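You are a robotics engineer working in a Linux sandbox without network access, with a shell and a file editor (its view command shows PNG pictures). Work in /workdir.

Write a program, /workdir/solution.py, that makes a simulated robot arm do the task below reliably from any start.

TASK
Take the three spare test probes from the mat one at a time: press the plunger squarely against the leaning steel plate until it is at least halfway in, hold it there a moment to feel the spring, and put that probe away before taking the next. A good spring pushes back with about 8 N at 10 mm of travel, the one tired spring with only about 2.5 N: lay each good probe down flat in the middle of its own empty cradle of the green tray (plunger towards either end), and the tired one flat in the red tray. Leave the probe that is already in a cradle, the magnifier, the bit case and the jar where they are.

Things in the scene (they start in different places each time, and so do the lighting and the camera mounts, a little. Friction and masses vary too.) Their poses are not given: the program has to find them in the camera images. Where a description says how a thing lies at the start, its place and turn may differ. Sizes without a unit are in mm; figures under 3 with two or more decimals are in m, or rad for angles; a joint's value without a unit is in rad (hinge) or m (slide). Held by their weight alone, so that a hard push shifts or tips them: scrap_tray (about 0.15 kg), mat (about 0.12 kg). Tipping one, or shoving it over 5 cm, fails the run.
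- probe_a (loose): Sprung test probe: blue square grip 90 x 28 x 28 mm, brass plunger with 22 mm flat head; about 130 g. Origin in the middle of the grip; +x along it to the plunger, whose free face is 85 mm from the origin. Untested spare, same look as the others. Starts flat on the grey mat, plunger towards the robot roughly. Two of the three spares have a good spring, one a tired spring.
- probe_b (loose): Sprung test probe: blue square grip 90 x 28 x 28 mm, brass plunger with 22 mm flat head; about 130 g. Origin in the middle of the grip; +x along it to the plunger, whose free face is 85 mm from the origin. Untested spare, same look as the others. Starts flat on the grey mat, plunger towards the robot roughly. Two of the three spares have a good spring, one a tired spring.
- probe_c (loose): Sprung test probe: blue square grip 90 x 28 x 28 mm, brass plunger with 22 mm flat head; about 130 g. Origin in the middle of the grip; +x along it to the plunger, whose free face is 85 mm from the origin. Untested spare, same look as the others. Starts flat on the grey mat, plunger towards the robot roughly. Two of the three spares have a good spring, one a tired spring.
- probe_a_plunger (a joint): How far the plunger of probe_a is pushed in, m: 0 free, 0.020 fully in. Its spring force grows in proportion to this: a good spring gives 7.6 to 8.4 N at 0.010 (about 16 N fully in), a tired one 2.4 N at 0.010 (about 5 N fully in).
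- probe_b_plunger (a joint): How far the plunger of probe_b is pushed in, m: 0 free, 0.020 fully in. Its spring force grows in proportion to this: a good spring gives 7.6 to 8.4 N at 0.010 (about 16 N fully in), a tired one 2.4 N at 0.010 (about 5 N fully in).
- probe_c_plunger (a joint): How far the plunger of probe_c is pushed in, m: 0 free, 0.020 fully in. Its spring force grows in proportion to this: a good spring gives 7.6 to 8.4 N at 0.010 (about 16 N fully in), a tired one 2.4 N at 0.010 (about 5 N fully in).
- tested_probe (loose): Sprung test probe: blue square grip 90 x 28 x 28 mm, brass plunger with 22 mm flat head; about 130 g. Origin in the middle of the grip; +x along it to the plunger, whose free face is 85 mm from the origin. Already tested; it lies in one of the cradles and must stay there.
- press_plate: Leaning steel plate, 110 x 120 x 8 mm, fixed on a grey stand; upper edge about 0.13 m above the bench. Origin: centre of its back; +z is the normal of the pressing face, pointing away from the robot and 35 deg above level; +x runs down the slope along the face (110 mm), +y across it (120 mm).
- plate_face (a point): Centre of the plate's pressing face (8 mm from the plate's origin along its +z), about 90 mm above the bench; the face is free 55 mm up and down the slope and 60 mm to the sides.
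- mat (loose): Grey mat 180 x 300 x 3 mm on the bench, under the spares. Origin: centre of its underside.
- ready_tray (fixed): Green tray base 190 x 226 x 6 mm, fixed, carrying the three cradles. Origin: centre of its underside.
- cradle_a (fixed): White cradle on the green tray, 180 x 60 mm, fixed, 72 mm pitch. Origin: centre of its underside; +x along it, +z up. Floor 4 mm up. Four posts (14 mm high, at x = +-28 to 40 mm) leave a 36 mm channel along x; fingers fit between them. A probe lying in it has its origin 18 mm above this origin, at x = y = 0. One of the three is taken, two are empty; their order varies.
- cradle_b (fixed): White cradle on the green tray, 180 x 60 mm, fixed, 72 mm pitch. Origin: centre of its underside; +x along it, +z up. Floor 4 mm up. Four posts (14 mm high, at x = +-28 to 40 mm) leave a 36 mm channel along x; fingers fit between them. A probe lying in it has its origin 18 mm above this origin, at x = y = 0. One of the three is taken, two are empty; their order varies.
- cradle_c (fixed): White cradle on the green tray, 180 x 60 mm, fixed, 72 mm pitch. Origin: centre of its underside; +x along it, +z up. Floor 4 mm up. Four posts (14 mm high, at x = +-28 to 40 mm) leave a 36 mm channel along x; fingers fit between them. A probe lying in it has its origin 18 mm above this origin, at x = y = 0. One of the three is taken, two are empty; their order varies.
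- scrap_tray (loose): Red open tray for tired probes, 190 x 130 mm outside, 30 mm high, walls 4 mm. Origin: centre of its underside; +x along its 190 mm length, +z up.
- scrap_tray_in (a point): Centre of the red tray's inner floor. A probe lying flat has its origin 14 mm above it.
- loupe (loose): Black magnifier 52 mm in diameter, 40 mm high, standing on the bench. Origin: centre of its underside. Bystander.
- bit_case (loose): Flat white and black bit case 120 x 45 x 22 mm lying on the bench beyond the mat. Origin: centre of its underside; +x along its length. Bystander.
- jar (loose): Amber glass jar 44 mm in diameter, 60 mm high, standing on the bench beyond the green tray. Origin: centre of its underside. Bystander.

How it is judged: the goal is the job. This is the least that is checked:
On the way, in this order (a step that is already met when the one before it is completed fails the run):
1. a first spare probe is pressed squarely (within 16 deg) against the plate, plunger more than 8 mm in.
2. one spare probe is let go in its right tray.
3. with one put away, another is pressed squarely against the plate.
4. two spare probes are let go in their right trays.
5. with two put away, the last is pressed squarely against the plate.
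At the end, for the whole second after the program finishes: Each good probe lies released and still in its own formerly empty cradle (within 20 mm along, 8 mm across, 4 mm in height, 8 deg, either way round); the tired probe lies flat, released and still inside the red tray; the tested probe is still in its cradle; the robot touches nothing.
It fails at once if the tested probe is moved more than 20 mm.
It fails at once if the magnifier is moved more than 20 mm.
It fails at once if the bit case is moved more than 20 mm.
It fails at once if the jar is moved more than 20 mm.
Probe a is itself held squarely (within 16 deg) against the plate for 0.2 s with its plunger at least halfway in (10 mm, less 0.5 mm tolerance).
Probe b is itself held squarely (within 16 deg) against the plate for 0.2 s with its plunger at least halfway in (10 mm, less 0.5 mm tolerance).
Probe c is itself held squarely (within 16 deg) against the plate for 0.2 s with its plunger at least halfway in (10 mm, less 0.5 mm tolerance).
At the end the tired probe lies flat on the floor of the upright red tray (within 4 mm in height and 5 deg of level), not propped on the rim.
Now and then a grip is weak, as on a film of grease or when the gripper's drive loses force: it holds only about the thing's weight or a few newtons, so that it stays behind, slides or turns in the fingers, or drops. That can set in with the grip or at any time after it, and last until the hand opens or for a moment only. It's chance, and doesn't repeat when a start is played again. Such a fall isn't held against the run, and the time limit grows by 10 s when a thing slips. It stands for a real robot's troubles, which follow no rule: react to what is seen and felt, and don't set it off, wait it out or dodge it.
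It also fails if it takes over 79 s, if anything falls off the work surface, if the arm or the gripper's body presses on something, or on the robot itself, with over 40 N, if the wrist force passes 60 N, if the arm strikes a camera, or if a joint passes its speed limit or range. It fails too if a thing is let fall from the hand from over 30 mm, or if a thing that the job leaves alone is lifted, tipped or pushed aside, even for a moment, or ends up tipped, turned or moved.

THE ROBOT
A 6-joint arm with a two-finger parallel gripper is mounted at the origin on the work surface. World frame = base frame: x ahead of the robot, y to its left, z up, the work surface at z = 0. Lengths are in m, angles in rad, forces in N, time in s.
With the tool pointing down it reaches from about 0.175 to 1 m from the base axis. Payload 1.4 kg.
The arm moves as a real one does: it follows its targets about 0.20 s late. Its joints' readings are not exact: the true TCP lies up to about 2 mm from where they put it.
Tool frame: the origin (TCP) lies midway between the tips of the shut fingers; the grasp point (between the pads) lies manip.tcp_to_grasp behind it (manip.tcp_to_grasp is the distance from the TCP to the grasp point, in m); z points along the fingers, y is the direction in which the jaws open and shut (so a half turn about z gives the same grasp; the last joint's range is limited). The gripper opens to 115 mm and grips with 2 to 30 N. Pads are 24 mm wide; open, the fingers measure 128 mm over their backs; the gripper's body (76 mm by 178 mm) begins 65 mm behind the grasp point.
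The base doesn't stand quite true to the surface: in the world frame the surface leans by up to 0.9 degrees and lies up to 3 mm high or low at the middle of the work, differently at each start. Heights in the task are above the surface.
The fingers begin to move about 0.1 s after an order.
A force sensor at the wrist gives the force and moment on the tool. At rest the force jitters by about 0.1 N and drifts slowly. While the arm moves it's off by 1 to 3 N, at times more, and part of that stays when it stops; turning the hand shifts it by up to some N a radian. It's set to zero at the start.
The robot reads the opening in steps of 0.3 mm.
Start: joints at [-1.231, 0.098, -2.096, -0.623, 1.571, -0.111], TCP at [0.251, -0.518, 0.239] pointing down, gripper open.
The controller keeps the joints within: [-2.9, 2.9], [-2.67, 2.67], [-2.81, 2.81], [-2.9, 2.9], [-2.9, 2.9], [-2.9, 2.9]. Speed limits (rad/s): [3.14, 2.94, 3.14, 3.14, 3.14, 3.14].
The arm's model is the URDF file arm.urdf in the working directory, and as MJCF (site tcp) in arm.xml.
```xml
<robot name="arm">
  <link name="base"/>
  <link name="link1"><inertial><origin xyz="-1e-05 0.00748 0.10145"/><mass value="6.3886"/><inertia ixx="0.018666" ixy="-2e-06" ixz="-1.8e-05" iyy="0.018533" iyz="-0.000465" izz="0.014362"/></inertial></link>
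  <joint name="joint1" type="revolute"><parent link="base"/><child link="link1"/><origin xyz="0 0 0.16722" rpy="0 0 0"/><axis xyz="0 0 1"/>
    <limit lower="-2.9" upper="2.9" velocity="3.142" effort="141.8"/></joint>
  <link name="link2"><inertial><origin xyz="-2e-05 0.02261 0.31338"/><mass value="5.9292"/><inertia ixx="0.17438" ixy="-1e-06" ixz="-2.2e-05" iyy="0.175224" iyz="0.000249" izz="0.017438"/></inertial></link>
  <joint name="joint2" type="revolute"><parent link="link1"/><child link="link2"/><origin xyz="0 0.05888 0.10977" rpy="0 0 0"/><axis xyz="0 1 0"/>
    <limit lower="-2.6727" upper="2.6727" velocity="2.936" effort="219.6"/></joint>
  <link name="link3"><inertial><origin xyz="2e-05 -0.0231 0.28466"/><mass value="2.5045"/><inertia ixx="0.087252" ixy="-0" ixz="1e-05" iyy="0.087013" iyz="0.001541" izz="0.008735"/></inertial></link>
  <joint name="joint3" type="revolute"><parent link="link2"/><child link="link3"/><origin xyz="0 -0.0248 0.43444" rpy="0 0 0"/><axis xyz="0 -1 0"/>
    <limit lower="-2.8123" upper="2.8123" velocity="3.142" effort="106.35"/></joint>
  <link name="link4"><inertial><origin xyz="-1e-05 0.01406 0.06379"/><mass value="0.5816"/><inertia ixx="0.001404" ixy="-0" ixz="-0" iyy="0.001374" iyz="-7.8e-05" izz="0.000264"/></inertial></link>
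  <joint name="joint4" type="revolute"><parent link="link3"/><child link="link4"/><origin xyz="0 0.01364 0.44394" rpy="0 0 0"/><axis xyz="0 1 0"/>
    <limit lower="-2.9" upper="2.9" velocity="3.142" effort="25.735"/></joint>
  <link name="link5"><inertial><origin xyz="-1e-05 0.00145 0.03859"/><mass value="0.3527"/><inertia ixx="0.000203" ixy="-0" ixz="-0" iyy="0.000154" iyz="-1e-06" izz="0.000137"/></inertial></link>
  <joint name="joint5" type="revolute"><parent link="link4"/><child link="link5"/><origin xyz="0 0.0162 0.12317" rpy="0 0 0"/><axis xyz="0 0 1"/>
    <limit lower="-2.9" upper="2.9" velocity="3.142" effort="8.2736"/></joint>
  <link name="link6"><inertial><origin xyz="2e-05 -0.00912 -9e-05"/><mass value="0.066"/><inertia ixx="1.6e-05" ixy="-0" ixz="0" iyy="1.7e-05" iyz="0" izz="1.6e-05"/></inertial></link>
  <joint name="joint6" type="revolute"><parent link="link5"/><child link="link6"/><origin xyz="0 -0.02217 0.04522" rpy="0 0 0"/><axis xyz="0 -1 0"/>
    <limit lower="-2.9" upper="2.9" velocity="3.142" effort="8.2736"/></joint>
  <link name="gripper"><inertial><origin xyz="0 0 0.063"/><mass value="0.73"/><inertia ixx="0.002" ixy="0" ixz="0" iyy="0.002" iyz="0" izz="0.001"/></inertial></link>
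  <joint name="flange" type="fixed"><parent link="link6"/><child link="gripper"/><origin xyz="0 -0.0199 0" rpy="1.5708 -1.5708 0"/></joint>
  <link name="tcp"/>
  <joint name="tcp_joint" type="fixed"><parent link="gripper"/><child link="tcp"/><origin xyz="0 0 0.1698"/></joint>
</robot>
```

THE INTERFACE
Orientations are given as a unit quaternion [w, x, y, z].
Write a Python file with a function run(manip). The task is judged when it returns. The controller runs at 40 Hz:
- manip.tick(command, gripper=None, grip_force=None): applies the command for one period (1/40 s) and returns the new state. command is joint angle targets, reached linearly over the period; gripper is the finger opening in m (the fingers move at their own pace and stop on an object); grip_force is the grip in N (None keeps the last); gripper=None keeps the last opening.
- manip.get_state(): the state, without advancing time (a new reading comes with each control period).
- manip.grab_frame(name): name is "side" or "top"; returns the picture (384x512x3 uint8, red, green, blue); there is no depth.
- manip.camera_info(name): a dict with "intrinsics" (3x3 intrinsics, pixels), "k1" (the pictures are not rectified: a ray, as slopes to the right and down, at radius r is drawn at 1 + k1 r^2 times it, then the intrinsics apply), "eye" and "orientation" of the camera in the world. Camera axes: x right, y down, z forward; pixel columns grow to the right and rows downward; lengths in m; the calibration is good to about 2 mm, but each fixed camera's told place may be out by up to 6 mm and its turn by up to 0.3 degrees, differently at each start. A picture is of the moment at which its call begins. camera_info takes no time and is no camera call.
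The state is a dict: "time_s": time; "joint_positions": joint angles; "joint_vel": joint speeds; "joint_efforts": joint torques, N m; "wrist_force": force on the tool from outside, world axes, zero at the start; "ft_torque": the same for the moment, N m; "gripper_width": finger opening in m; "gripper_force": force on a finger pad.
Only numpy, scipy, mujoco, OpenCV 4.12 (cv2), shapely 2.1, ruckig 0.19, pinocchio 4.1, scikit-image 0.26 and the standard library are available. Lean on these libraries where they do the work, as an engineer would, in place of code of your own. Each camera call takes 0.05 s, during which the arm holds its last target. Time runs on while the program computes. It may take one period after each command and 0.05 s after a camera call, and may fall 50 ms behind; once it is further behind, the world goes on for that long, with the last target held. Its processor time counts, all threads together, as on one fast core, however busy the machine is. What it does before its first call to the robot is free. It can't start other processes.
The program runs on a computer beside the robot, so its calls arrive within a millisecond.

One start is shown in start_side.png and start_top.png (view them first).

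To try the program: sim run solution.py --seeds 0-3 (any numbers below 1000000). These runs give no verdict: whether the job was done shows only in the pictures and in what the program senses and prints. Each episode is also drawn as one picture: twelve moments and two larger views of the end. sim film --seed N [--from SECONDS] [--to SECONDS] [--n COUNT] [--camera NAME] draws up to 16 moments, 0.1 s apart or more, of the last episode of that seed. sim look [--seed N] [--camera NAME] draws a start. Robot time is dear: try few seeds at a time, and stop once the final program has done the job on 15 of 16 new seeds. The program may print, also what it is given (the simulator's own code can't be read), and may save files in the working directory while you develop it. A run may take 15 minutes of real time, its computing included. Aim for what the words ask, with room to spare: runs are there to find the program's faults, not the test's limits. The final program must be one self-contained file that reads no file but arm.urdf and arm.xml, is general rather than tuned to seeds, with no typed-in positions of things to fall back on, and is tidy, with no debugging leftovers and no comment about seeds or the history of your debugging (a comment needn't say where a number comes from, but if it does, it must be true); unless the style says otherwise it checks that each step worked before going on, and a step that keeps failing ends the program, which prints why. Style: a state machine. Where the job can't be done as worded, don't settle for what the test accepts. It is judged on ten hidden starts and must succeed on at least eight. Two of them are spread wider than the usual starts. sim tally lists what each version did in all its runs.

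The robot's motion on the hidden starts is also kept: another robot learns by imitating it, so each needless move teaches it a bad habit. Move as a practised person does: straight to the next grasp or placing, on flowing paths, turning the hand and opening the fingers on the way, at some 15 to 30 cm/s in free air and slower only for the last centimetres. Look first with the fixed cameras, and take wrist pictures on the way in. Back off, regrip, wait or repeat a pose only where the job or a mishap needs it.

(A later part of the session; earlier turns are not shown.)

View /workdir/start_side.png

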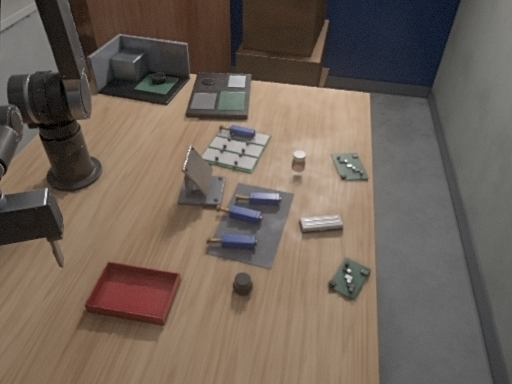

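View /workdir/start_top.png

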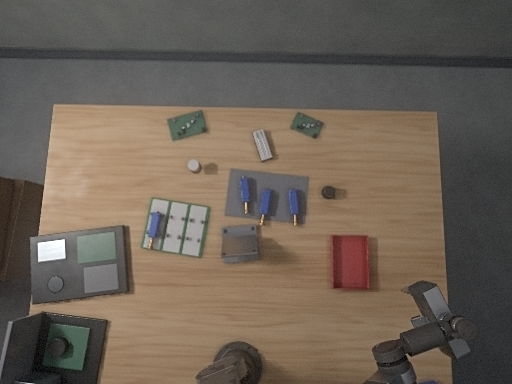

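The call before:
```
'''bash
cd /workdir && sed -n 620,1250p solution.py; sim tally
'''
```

```text
        """Runs through the poses; gives way and raises Blocked if the hand is pushed back hard."""
        for index, target in enumerate(poses):
            self.tick(target)
            ahead = poses[min(index + 4, len(poses) - 1)] - target
            push = self.force() - self.force_offset
            self.force_offset += 0.03 * push
            if np.linalg.norm(push) > 17 and push @ ahead[:3] <= 0:
                self.tick(coordinates(self.hand(), target[3]) + (*push * 0.0002, 0, 0))
                raise Blocked

    def grab(self, name, camera):
        self.state = self.manip.get_state()
        return Picture(camera, self.manip.grab_frame(name))


# ---------------------------------------------------------------- the job

def fit_spring(depths, forces):
    """Explains the force along the probe by one of the two springs.

    Depth is counted from where contact is expected. Returns the kind of spring, the depth at
    which contact began and the misfit in N.
    """
    onsets = np.arange(-0.012, 0.012, 0.00025)
    travel = np.maximum(np.array(depths) - onsets[:, None], 0)
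    options = []
    for kind, rate in SPRINGS.items():
        misfit = (np.array(forces) - rate * travel).std(1)
        cost = min(len(depths), 20) * (misfit / 0.3) ** 2 + (onsets / 0.003) ** 2
        options.append((cost.min(), kind, onsets[cost.argmin()], misfit[cost.argmin()]))
    return min(options)[1:]


@dataclass
class Spare:
    name: str
    home: np.ndarray            # (x, y, height, yaw, pitch) where it lay on the mat
    spring: str = None          # "good" or "tired" once it is tested
    cradle: float = None        # y in the green tray of the cradle that it was laid in
    put_away: bool = False
    grasps: int = 0


class Job:
    """The state machine. Every state is a method that returns the next state.

    survey -> approach -> grasp -> present -> press -> put_away -> approach ... -> finish
    A probe that has moved in the fingers goes through slipped and put_back, a lost one through
    search and resurvey; after a knock comes recover.
    """
    PROBE_NOISE = {"top": (0.35, 0.45, 0.02), "side": (1.2, 1.0, 0.05)}
    # Ways round the plate, shortest first: extra height, bulge halfway, slant of the way out.
    DETOURS = ((0, 0, 0), (0, 0.04, 0), (0.03, 0.08, 0), (0.06, 0, 0), (0.11, 0, 0), (0, 0.04, 0.12))
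    BARE_HAND = surface_points(np.r_[PALM_BOUNDS, fingers(0.06)], 0.02)
    FINGER_POINTS = surface_points(fingers(NARROW))
    PALM_POINTS = surface_points(PALM_BOUNDS)
    PROBE_POINTS = surface_points(PROBE, 0.02)

    def __init__(self, manip):
        self.arm = Arm(manip)
        self.cameras = {name: Camera(manip.camera_info(name)) for name in ("top", "side")}
        self.scene = Scene(self.cameras)
        self.spares, self.empty_cradles = [], []
        self.probe = None               # the spare being worked on
        self.unchecked = None           # the spare last put away, until it has been seen in place
        self.reversed = False           # whether the plunger points along the hand's +x
        self.way_out = UP               # direction in which the hand leaves its present place
        self.tail_shifts = (0, 0)       # of the held probe at the last look, from the top and the side
        self.knocks = 0
        self.backgrounds = {}           # each camera's first picture

    def run(self):
        state = self.survey
        while state:
            try:
                state = state()
            except Dropped:
                self.report("lost from the fingers")
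                state = self.search
            except Blocked:
                self.report("the hand met something")
                state = self.recover

    def report(self, text):
        print(f"{self.arm.state['time_s']:5.1f} s  {self.probe.name}: {text}")

    # ------------------------------------------------------------ seeing

    def pictures(self):
        return {view: self.arm.grab(view, camera) for view, camera in self.cameras.items()}

    def lying_probes(self, but=None):
        names = ["tested probe"] + [spare.name for spare in self.spares]
        return [name for name in names if name != but]

    def backdrop(self, but):
        """The coloured things that may show round the probe named but."""
        things = [("mat", MAT), ("green tray", READY_TRAY), ("red tray", SCRAP_TRAY)]
        return [self.scene.boxes(*thing) for thing in things + [(name, GRIP) for name in self.lying_probes(but)]]

    def fit_lying(self, picture, name, model, modes, free=(0, 1, 3), **still):
        """Fits the free coordinates of a thing on the bench, in one mode after the other."""
        place, free = self.scene.value(name).copy(), list(free)

        def placed(x):
            place[free] = x
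            return self.scene.on_bench(place)

        for mode in modes:
            fit = Fit(picture, mode, lambda x: apply(placed(x), model), place[free],
                      np.array([0.003, 0.003, 0.003, 0.04, 0.04])[free], **still)
            fitted = placed(fit.x)
        return fit, fitted

    def take_in(self, view, name, fitted, noise):
        return self.scene.sight(view, name, lambda state: self.scene.pose(name, state), fitted, noise)

    def sight_scrap_tray(self, top):
        self.scene.add("red tray", find_scrap_tray(top))
        _, fitted = self.fit_lying(top, "red tray", SCRAP_TRAY, ["magenta"])
        self.take_in("top", "red tray", fitted, (0.8, 0.8, 0.03))

    def fit_probe(self, picture, name, free=(0, 1, 3), front=()):
        return self.fit_lying(picture, name, GRIP, ["colour"], free, behind=self.backdrop(name), front=front)

    def sight_probe(self, view, picture, name, **options):
        fit, fitted = self.fit_probe(picture, name, **options)
        return fit.is_blue and self.take_in(view, name, fitted, self.PROBE_NOISE[view])

    def seen_across(self, name):
        """The coordinates of a freely lying probe that the side camera can tell apart."""
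        sight = self.scene.pose(name)[:3, 3] - self.cameras["side"].pose[:3, 3]
        end_on = abs(np.cos(self.scene.value(name)[3] - np.arctan2(sight[1], sight[0]))) > 0.8
        return (0, 2) if end_on else (0, 2, 4)

    def orient_probe(self, pictures, name, bias):
        """Settles at which end the plunger is; bias favours the present guess."""
        T = self.scene.pose(name)
        if sum(brass_ahead(p, T) - brass_ahead(p, T @ HALF_TURN) for p in pictures.values()) + bias < 0:
            x, y, height, yaw, pitch = self.scene.value(name)
            self.scene.reset(name, (x, y, height, wrap(yaw + np.pi), -pitch), (0.002, 0.002, 0.002, 0.02, 0.02))

    @property
    def end_for_end(self):
        return HALF_TURN if self.reversed else EYE

    def in_hand(self, state=None):
        """Pose of the held probe in the hand's frame."""
        along, height, pitch = self.scene.value("held", state)
        return upright(along, 0, height, 0, pitch) @ self.end_for_end

    def fit_held(self, picture, model, placed, start, steps):
        """Fits the held probe, whose pose in the hand is placed(x), between the fingers."""
        hand = self.arm.hand()
        both = apply(hand, fingers(self.arm.width))
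        far, near = both[np.argsort(-np.linalg.norm(both.mean(1) - picture.camera.pose[:3, 3], axis=1))]
        handled = [spare for spare in self.spares if spare.grasps]      # these differ from the first picture
        gone = [apply(self.scene.on_bench(spare.home), GRIP) for spare in handled]
        moved = [self.scene.boxes(spare.name, GRIP) for spare in handled if spare is not self.probe]
        return Fit(picture, "colour", lambda x: apply(hand @ placed(x) @ self.end_for_end, model), start, steps,
                   behind=gone + moved + [[far]], front=[[near], apply(hand, PALM_SHELL)],
                   background=self.backgrounds[picture.camera])

    def held_from_side(self, picture, start, travel=0.0):
        plunger = PLUNGER.copy()
        plunger[..., 0] = np.minimum(plunger[..., 0] + travel, -PROBE_SIZE[0] / 2)
        return self.fit_held(picture, np.r_[plunger, STUDDED_GRIP], lambda x: upright(x[0], 0, x[1], 0, x[2]),
                             start, (0.003, 0.003, 0.04))

    def coarse_held(self, picture):
        """The (along, height, pitch) in the hand that covers most blue, whatever slip there was."""
        hand = self.arm.hand()
        blue = np.clip(-picture.warmth / 0.25, 0, 1) - 0.3
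        others = [self.scene.boxes(name, GRIP) for name in self.lying_probes(self.probe.name)]
        for corners in np.concatenate([apply(hand, np.r_[fingers(self.arm.width), PALM_SHELL]), *others]):
            cv2.fillConvexPoly(blue, cv2.convexHull(np.int32(np.round(picture.camera.project(corners)))), 0)
        spots = np.array(list(product(np.linspace(-0.04, 0.04, 9), [0], (-0.011, 0, 0.011))))
        options = [(slide * np.cos(pitch) + sink * np.sin(pitch), sink * np.cos(pitch) - slide * np.sin(pitch), pitch)
                   for pitch in self.scene.value("held")[2] + np.radians(range(-100, 61, 10))
                   for slide in np.arange(-0.03, 0.041, 0.007) for sink in (-0.018, -0.011, -0.004, 0.003)]
        points = np.array([apply(upright(x, 0, z, 0, pitch), spots) for x, z, pitch in options])
        pixels = np.float32(picture.camera.project(apply(hand, points)))
        return np.array(options[cv2.remap(blue, pixels, None, cv2.INTER_LINEAR).sum(1).argmax()])

    def has_slipped(self, tolerance, travel=0.0):
        """Looks whether the probe before the plate has slid or turned since the last look.

        Glare can fool one camera, so both must agree unless the turn is gross. A probe that sits
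        right ties the top camera to the arm.
        """
        pictures, hand = self.pictures(), self.arm.hand()
        along, height, pitch = held = self.scene.value("held")
        top = self.fit_held(pictures["top"], STUDDED_GRIP, lambda x: upright(*x, height, 0, pitch),
                            (along, 0), (0.003, 0.003))
        seen = hand @ upright(along, top.x[1], height, 0, pitch)
        shifts = np.array([tail_shift(pictures["top"], seen), tail_shift(pictures["side"], hand @ self.in_hand())])
        slides = abs(shifts - self.tail_shifts)
        start = self.coarse_held(pictures["side"]) if slides[0] > 0.008 else held
        turn = abs(self.held_from_side(pictures["side"], start, travel).x[2] - pitch)
        if slides.min() > tolerance or turn > (0.15 if abs(shifts[0]) > 0.004 else 0.21):
            return True
        if top.is_blue and abs(shifts[0]) < 0.008:
            self.scene.sight("top", "held", lambda state: hand @ self.in_hand(state), seen @ upright(shifts[0], 0, 0),
                             (0.35, 0.7, 1.0), gate=4)
        self.tail_shifts = [tail_shift(picture, hand @ self.in_hand()) for picture in pictures.values()]
        return False

    def lies_right(self, spare, T):
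        """Whether a spare at T is where it belongs. Notes which cradle it is in."""
        if spare.spring == "tired":
            ends = apply(inv(self.scene.pose("red tray")) @ T, [(-PROBE_REACH, 0, 0), (0.05, 0, 0)])
            return (abs(ends[:, :2]) < (0.092, 0.052)).all()
        x, y, height, yaw, pitch = coordinates(inv(self.scene.pose("green tray")) @ T)
        cradle = min(self.free_cradles(spare), key=lambda middle: abs(middle - y), default=np.inf)
        if (spare.spring != "good" or abs(x) > 0.014 or abs(y - cradle) > 0.007 or abs(wrap(yaw, np.pi)) > 0.12
                or height > IN_CRADLE + 0.005 or abs(pitch) > 0.1):
            return False
        spare.cradle = cradle
        return True

    def check_last_placing(self):
        """Looks whether the spare last put away lies right; if not, it is the next to be fetched.

        Where the arm hides it from both cameras, having felt it touch down must do.
        """
        spare, self.unchecked = self.unchecked, None
        for view, camera in self.cameras.items() if spare else ():
            picture = self.arm.grab(view, camera)
            fit, fitted = self.fit_probe(picture, spare.name, front=[self.arm.links()])
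            if fit.in_view < 0.7:
                continue
            if fit.is_blue and self.lies_right(spare, fitted):
                self.take_in(view, spare.name, fitted, self.PROBE_NOISE[view])
                return True
            self.probe, spare.put_away, spare.cradle = spare, False, None
            self.report("does not lie right")
            return False
        return True

    # ------------------------------------------------------------ planning

    def free_cradles(self, spare):
        return [y for y in self.empty_cradles if all(other is spare or other.cradle != y for other in self.spares)]

    def hand_for(self, probe_pose, in_hand):
        T = probe_pose @ inv(in_hand)
        return coordinates(T, np.arctan2(T[1, 3], T[0, 3]))

    def facing_plate(self, gap, in_hand):
        """Hand pose that holds the probe square to the plate with the given gap."""
        return self.hand_for(self.scene.pose("plate") @ FACE @ upright(PROBE_REACH + gap, 0, 0), in_hand)

    def in_cradle(self, y):
        return self.scene.pose("green tray") @ upright(0, y, IN_CRADLE)

    def in_scrap_tray(self):
        return self.scene.pose("red tray") @ upright(SCRAP_OFFSET, 0, IN_SCRAP)

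    def palm_room(self, target):
        """Room between the plate and the gripper's body, at target and above it."""
        points = apply(upright(*target), self.PALM_POINTS)
        return min(clearance(points + UP * rise, self.scene.boxes("plate", STAND_SOLIDS)) for rise in (0, 0.02, 0.04))

    def plan_grasp(self):
        """Hand pose, opening and direction of the most natural grasp that has room enough.

        The hand leans only where it needs to: to keep its body off the plate, now or over a
        cradle, or to keep the wrist off the base while pressing.
        """
        scene, T = self.scene, self.scene.pose(self.probe.name)
        solids = np.concatenate([scene.boxes("plate", STAND_SOLIDS), scene.boxes("red tray", SCRAP_WALLS),
                                 scene.boxes("green tray", POSTS)]
                                + [scene.boxes(name, PROBE) for name in self.lying_probes(self.probe.name)])
        solids = solids[np.linalg.norm(solids.mean(1) - T[:3, 3], axis=1) < 0.2]
        cradles = self.free_cradles(self.probe) if self.probe.spring != "tired" else []
        options = []
        for flip, along, rise, lean in product((False, True), (-0.006, 0.008, 0.022, -0.02, 0.034, -0.034, 0.044),
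                                               (0.005, 0.011), np.radians((0, 10, 20, -8, 32, -32, 44, -44))):
            in_hand = inv(upright(along, 0, rise + 0.01 * abs(lean), np.pi * flip, lean))
            target = self.hand_for(T, in_hand)
            if not self.arm.can_take(target):
                continue
            hand = upright(*target)
            finger_room = clearance(apply(hand, self.FINGER_POINTS), solids)
< truncated lines 285-372 >
...vel(arc[0] + (0, 0, 0.016, 0, 0), arrival=0.04, stop=False)
        if abs(askew) > 0.1:
            arm.grip = LIGHT_GRIP
            arm.follow(timed(np.r_[np.linspace(arm.target, arc[0], 20)[:-1], arc[:-2]], top_speed=0.08))
            pivoted = coordinates(inv(upright(*arc[-1])) @ rest @ self.end_for_end)
            self.scene.reset("held", pivoted[[0, 2, 4]], (0.01, 0.01, 0.1))
        above = self.feel_down(arc[-1, 2])
        if self.probe.grasps == 1 and abs(askew) <= 0.1 and -0.008 < above < 0.007:
            self.note_floor(rest, above)
        return above

    def note_floor(self, rest, above):
        """Corrects the bench plane by the height at which the probe touched down."""
        scene, hand = self.scene, self.arm.hand()
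        bench = (*rest[:2, 3], 0, 0, 0)
        hand[2, 3] = (rest @ inv(self.in_hand()))[2, 3] + above
        height = rest[2, 3] - scene.on_bench(bench)[2, 3]
        scene.update(("held", "bench"), lambda state: (
            (hand @ self.in_hand(state))[2:3, 3] - scene.on_bench(bench, state)[2, 3] - height), [0.001], gate=3.5)

    def let_go(self, height):
        """Opens the fingers and notes where the probe now lies."""
        arm = self.arm
        place = coordinates(arm.hand() @ self.in_hand())
        arm.holding, arm.grip, arm.opening = False, FIRM_GRIP, 0.048
        self.scene.reset(self.probe.name, (*place[:2], height, place[3], 0), (0.003, 0.001, 0, 0.02, 0))
        for _ in range(40):
            arm.tick()
            if arm.width > 0.034:
                return
        raise Failure("the fingers do not open")

    # ------------------------------------------------------------ states

    def survey(self):
        """Finds everything from the start pose."""
        scene, pictures = self.scene, self.pictures()
        self.backgrounds = {picture.camera: picture for picture in pictures.values()}
        ready, mat, plate = find_furniture(pictures["top"])
        scene.add("mat", mat)
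        scene.add("green tray", ready)
        scene.add("plate", plate)
        self.sight_scrap_tray(pictures["top"])
        scene.reset("face offset", [0.0], [0.002])      # how much sooner the plate is felt than seen
        tested, *spares = sorted(find_probes(pictures["top"]), key=lambda place: np.linalg.norm(place[:2] - ready[:2]))
        scene.add("tested probe", tested, IN_CRADLE)
        for number, place in enumerate(spares, 1):
            scene.add(f"spare {number}", place, ON_MAT)
            self.spares.append(Spare(f"spare {number}", None))

        for name in self.lying_probes():
            if not self.sight_probe("top", pictures["top"], name):
                raise Failure(f"{name} cannot be made out")
        for view, picture in pictures.items():
            probes = [scene.boxes(name, PROBE) for name in self.lying_probes()]
            for name, model, first, still in (
                    ("mat", MAT, ["soft", "soft"], dict(front=probes + [scene.boxes("plate", STAND_SOLIDS)])),
                    ("plate", STAND, ["soft"], dict(behind=[scene.boxes("green tray", READY_TRAY)] + probes)),
                    ("green tray", READY_TRAY, ["magenta"], dict(front=probes + [scene.boxes("plate", STAND_SOLIDS)]))):
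                _, fitted = self.fit_lying(picture, name, model, first + ["sharp"], **still)
                if not self.take_in(view, name, fitted, (0.25, 0.25, 0.008)) and view == "top":
                    raise Failure(f"the {name} cannot be made out")

        taken = (inv(scene.pose("green tray")) @ scene.pose("tested probe"))[1, 3]
        self.empty_cradles = [y for y in CRADLE_Y if abs(y - taken) > 0.02]
        if len(self.empty_cradles) != 2:
            raise Failure("the tested probe is not in a cradle")
        for spare in self.spares:
            self.orient_probe(pictures, spare.name, bias=0.1)
            spare.home = scene.value(spare.name).copy()
        return self.choose

    def choose(self):
        """Goes on with an unfinished probe, else with the nearest."""
        waiting = [spare for spare in self.spares if not spare.put_away]
        if not waiting:
            return self.finish
        self.probe = min(waiting, key=lambda spare: (
            spare is not self.probe, np.linalg.norm(self.scene.value(spare.name)[:2] - self.arm.target[:2])))
        return self.approach

    def approach(self):
        """Moves the open hand round the probe, and from there checks on the one before."""
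        self.probe.grasps += 1
        if self.probe.grasps > TRIES:
            raise Failure(f"{self.probe.name} could not be handled in {TRIES} tries")
        target, opening, self.reversed = self.plan_grasp()
        self.travel(target, opening=opening)
        return self.grasp if self.check_last_placing() else self.search

    def grasp(self):
        """Closes the fingers and checks the grip."""
        arm, scene, name = self.arm, self.scene, self.probe.name
        arm.settle(0.0045)
        opening, arm.opening = arm.opening, 0.0
        for _ in range(30):
            arm.tick()
            if arm.state["gripper_force"] > 0.8 * FIRM_GRIP or arm.width < 0.022:
                break
        if not 0.025 < arm.width < 0.032 or arm.state["gripper_force"] < 0.5 * FIRM_GRIP:
            self.report("no proper grip")
            arm.opening = opening
            arm.wait(0.35)
            return self.search
        arm.holding, self.tail_shifts = True, (0, 0)

        hand = arm.hand()

        def as_it_lay(state):
            return coordinates(inv(hand) @ scene.pose(name, state) @ self.end_for_end)[[0, 2, 4]]

        scene.reset("held", as_it_lay(scene.mean), (0.05, 0.05, 0.5))
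        scene.update(("held", "bench", name), lambda state: scene.value("held", state) - as_it_lay(state),
                     (0.0007, 0.0005, 0.01))
        along, _, pitch = scene.value("held")
        if self.reversed or abs(along) > 0.012 or not np.radians(-26) < pitch < np.radians(14):
            self.report("this grip does not suit the job")
            return self.put_back
        return self.put_away if self.probe.spring else self.present

    def present(self):
        """Brings the probe before the plate and checks how it sits in the fingers."""
        self.travel(self.facing_plate(STANDOFF, self.in_hand()), (self.scene.pose("plate") @ FACE)[:3, 0])
        self.arm.settle(0.004)
        if self.has_slipped(0.007) or self.arm.state["gripper_force"] < 0.5 * FIRM_GRIP:
            self.report("the grip is not holding")
            return self.slipped
        return self.press

    def press(self):
        """Pushes until the force shows enough travel, holds, and judges the spring."""
        arm, scene = self.arm, self.scene
        touch = self.facing_plate(scene.value("face offset")[0], self.in_hand())
        normal = (scene.pose("plate") @ FACE)[:3, 0]
        depth = start = (touch - arm.target)[:3] @ normal
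        aside = arm.target - touch + np.r_[normal * start, 0, 0]
        depths, forces, held, speed = [], [], 0.0, 0.0
        while held < 0.55:
            depths.append((touch[:3] - arm.hand()[:3, 3]) @ normal)
            forces.append(arm.force() @ normal)
            spring, onset, misfit = fit_spring(depths, forces)
            goal = min(onset + PRESS_TRAVEL * (1 + SPRINGS[spring] * ARM_GIVE), 0.026)
            if misfit > MISFIT[spring] + 0.2 or forces[-1] - forces[0] > 18:
                goal = depth
            speed = np.clip(6 * (goal - depth), 0, min(speed + 0.01, 0.045 if depth < 0 else 0.035))
            depth += speed * DT
            held = held + DT if speed < 0.012 else 0.0
            arm.tick(touch + aside * (1 - smoothstep((depth - start) / 0.01)) - np.r_[normal * depth, 0, 0])

        travel = np.mean(depths[-8:]) - onset
        push = np.mean(forces[-8:]) - np.mean(forces[:max(np.sum(np.array(depths) < onset), 1)])
        if (misfit > MISFIT[spring] or min(travel, push / SPRINGS[spring]) < LEAST_TRAVEL
                or self.has_slipped(0.005, travel)):
            self.report(f"{push:.1f} N at {travel * 1000:.0f} mm, but the probe has not stayed put in the fingers")
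            return self.slipped
        self.report(f"{push:.1f} N at {travel * 1000:.0f} mm: {spring}")
        if sum(spare.spring == spring for spare in self.spares) >= (2 if spring == "good" else 1):
            self.report(f"that would be one {spring} spring too many")
            return self.slipped
        self.probe.spring = spring

        contact = upright(*touch)
        contact[:3, 3] -= normal * onset
        scene.update(("held", "bench", "plate", "face offset"), lambda state: (
            (inv(scene.pose("plate", state) @ FACE) @ contact @ self.in_hand(state))[:1, 3]
            - PROBE_REACH - scene.value("face offset", state)), [0.0008 if spring == "good" else 0.0015], gate=4)
        return self.put_away

    def put_away(self):
        """Lays the tested probe in the nearest empty cradle or in the red tray."""
        probe = self.probe
        if probe.spring == "tired":
            rest, height = self.in_scrap_tray(), IN_SCRAP
        else:
            def merit(y):
                target = self.hand_for(self.in_cradle(y), self.in_hand())
                return min(self.palm_room(target), 0.006), -np.linalg.norm(target[:3] - self.arm.target[:3])

            probe.cradle = max(self.free_cradles(probe), key=merit)
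            rest, height = self.in_cradle(probe.cradle), IN_CRADLE
        for _ in range(4):
            above = self.lay_down(rest)
            if above < (0.0105 if probe.spring == "good" else 0.025):
                self.let_go(height)
                probe.put_away, self.unchecked = True, probe
                self.report("put away")
                return self.choose
            if above > 0.018:
                break
            self.report("landed on a post")
            rest = rest @ upright(0, -0.004 * self.arm.touched_side(), 0)
        self.report("does not come down flat")
        probe.cradle = None
        return self.recover

    def slipped(self):
        """Finds out how the probe now sits in the fingers."""
        picture = self.arm.grab("side", self.cameras["side"])
        self.scene.reset("held", self.held_from_side(picture, self.coarse_held(picture)).x, (0.004, 0.004, 0.1))
        return self.put_back

    def put_back(self):
        """Lays the probe on its old place on the mat, to take it afresh."""
        for turn in (0, 0.5, -0.5, 1.0, -1.0):
            rest = self.scene.on_bench(self.probe.home + (0, 0, 0, turn, 0))
            if self.arm.can_take(self.hand_for(rest, self.in_hand()) * (1, 1, 1, 1, 0)):
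                break
        dangled = abs(self.scene.value("held")[2]) > 0.5    # then it may have swept other probes aside
        self.lay_down(rest)
        self.let_go(ON_MAT)
        return self.resurvey if dangled else self.search

    def recover(self):
        """Backs away from whatever was met, and finds out where the probe is."""
        self.knocks += 1
        if self.knocks > 3:
            raise Failure("the hand keeps meeting something")
        self.rise(CARRY_HEIGHT)
        if not self.arm.holding:
            return self.resurvey
        self.arm.settle(0.004)
        return self.slipped

    def search(self):
        """Lifts the hand a little and looks for the probe where it last lay."""
        arm, name = self.arm, self.probe.name
        arm.opening, arm.grip, self.probe.cradle = max(arm.opening, 0.048), FIRM_GRIP, None
        place = self.scene.value(name).copy()
        if abs(place[2] - ON_MAT) < 1e-4 and np.linalg.norm(arm.target[:2] - place[:2]) < 0.1:
            if arm.target[2] < 0.09:
                self.rise(0.1)
            arm.settle(0.01)
            picture = arm.grab("side", self.cameras["side"])
            fit, fitted = self.fit_probe(picture, name, front=[arm.links()])
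            moved = coordinates(inv(self.scene.pose(name)) @ fitted)
            if fit.is_blue and fit.in_view > 0.7 and (abs(moved[[0, 1, 3]]) < (0.015, 0.008, 0.15)).all():
                self.scene.reset(name, place, (0.01, 0.005, 0, 0.1, 0))
                self.take_in("side", name, fitted, self.PROBE_NOISE["side"])
                return self.approach
        return self.resurvey

    def resurvey(self):
        """Clears the cameras' view and finds all probes anew, however they lie."""
        arm, scene = self.arm, self.scene
        self.travel(arm.home, arrival=0.3)
        arm.settle(0.03)
        pictures = self.pictures()
        self.sight_scrap_tray(pictures["top"])

        names, found = self.lying_probes(), find_probes(pictures["top"])
        distance = np.array([[np.linalg.norm(scene.value(name)[:2] - place[:2]) for place in found] for name in names])
        distance[names.index(self.probe.name)] = 0      # it is whichever the others leave over
        shifted = []
        for row, column in zip(*linear_sum_assignment(distance)):
            name, (x, y, yaw) = names[row], found[column]
            old_yaw = scene.value(name)[3]
            if name == self.probe.name or distance[row, column] > 0.008 or abs(wrap(yaw - old_yaw, np.pi)) > 0.2:
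                scene.add(name, (x, y, old_yaw + wrap(yaw - old_yaw, np.pi)), IN_CRADLE, lies_flat=False)
                shifted.append(name)
        for name in shifted:
versions 1-1: 2 runs
version 2, grab.py: 8 runs, on seeds 6,9,12,14-15,17-18,20; peak wrist force 0 N, highest fall 0 mm, largest shift of a thing to be left alone 0 mm
version 3, exp.py: 1 runs, on seeds 0; peak wrist force 0 N, highest fall 0 mm, largest shift of a thing to be left alone 0 mm
version 4, exp.py: 1 runs, on seeds 0; peak wrist force 11 N, highest fall 0 mm, largest shift of a thing to be left alone 0 mm
version 5, exp.py: 2 runs, on seeds 0-1; peak wrist force 12 N, highest fall 7 mm, largest shift of a thing to be left alone 0 mm
version 6, exp.py: 3 runs, on seeds 1,9,20; peak wrist force 13 N, highest fall 0 mm, largest shift of a thing to be left alone 0 mm
version 7, expi.py: 1 runs, on seeds 17; peak wrist force 11 N, highest fall 77 mm, largest shift of a thing to be left alone 0 mm
version 8, expi.py: 1 runs, on seeds 17; peak wrist force 11 N, highest fall 86 mm, largest shift of a thing to be left alone 0 mm
version 9, expi.py: 1 runs, on seeds 14; peak wrist force 37 N, highest fall 0 mm, largest shift of a thing to be left alone 0 mm
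version 10, expi.py: 1 runs, on seeds 12; peak wrist force 35 N, highest fall 47 mm, largest shift of a thing to be left alone 0 mm
version 11, expi.py: 1 runs, on seeds 12; peak wrist force 21 N, highest fall 0 mm, largest shift of a thing to be left alone 0 mm
version 12, expi.py: 1 runs, on seeds 6; peak wrist force 11 N, highest fall 77 mm, largest shift of a thing to be left alone 0 mm
version 13, expi.py: 1 runs, on seeds 9; peak wrist force 14 N, highest fall 69 mm, largest shift of a thing to be left alone 4 mm
The program as it stands hasn't run.
```

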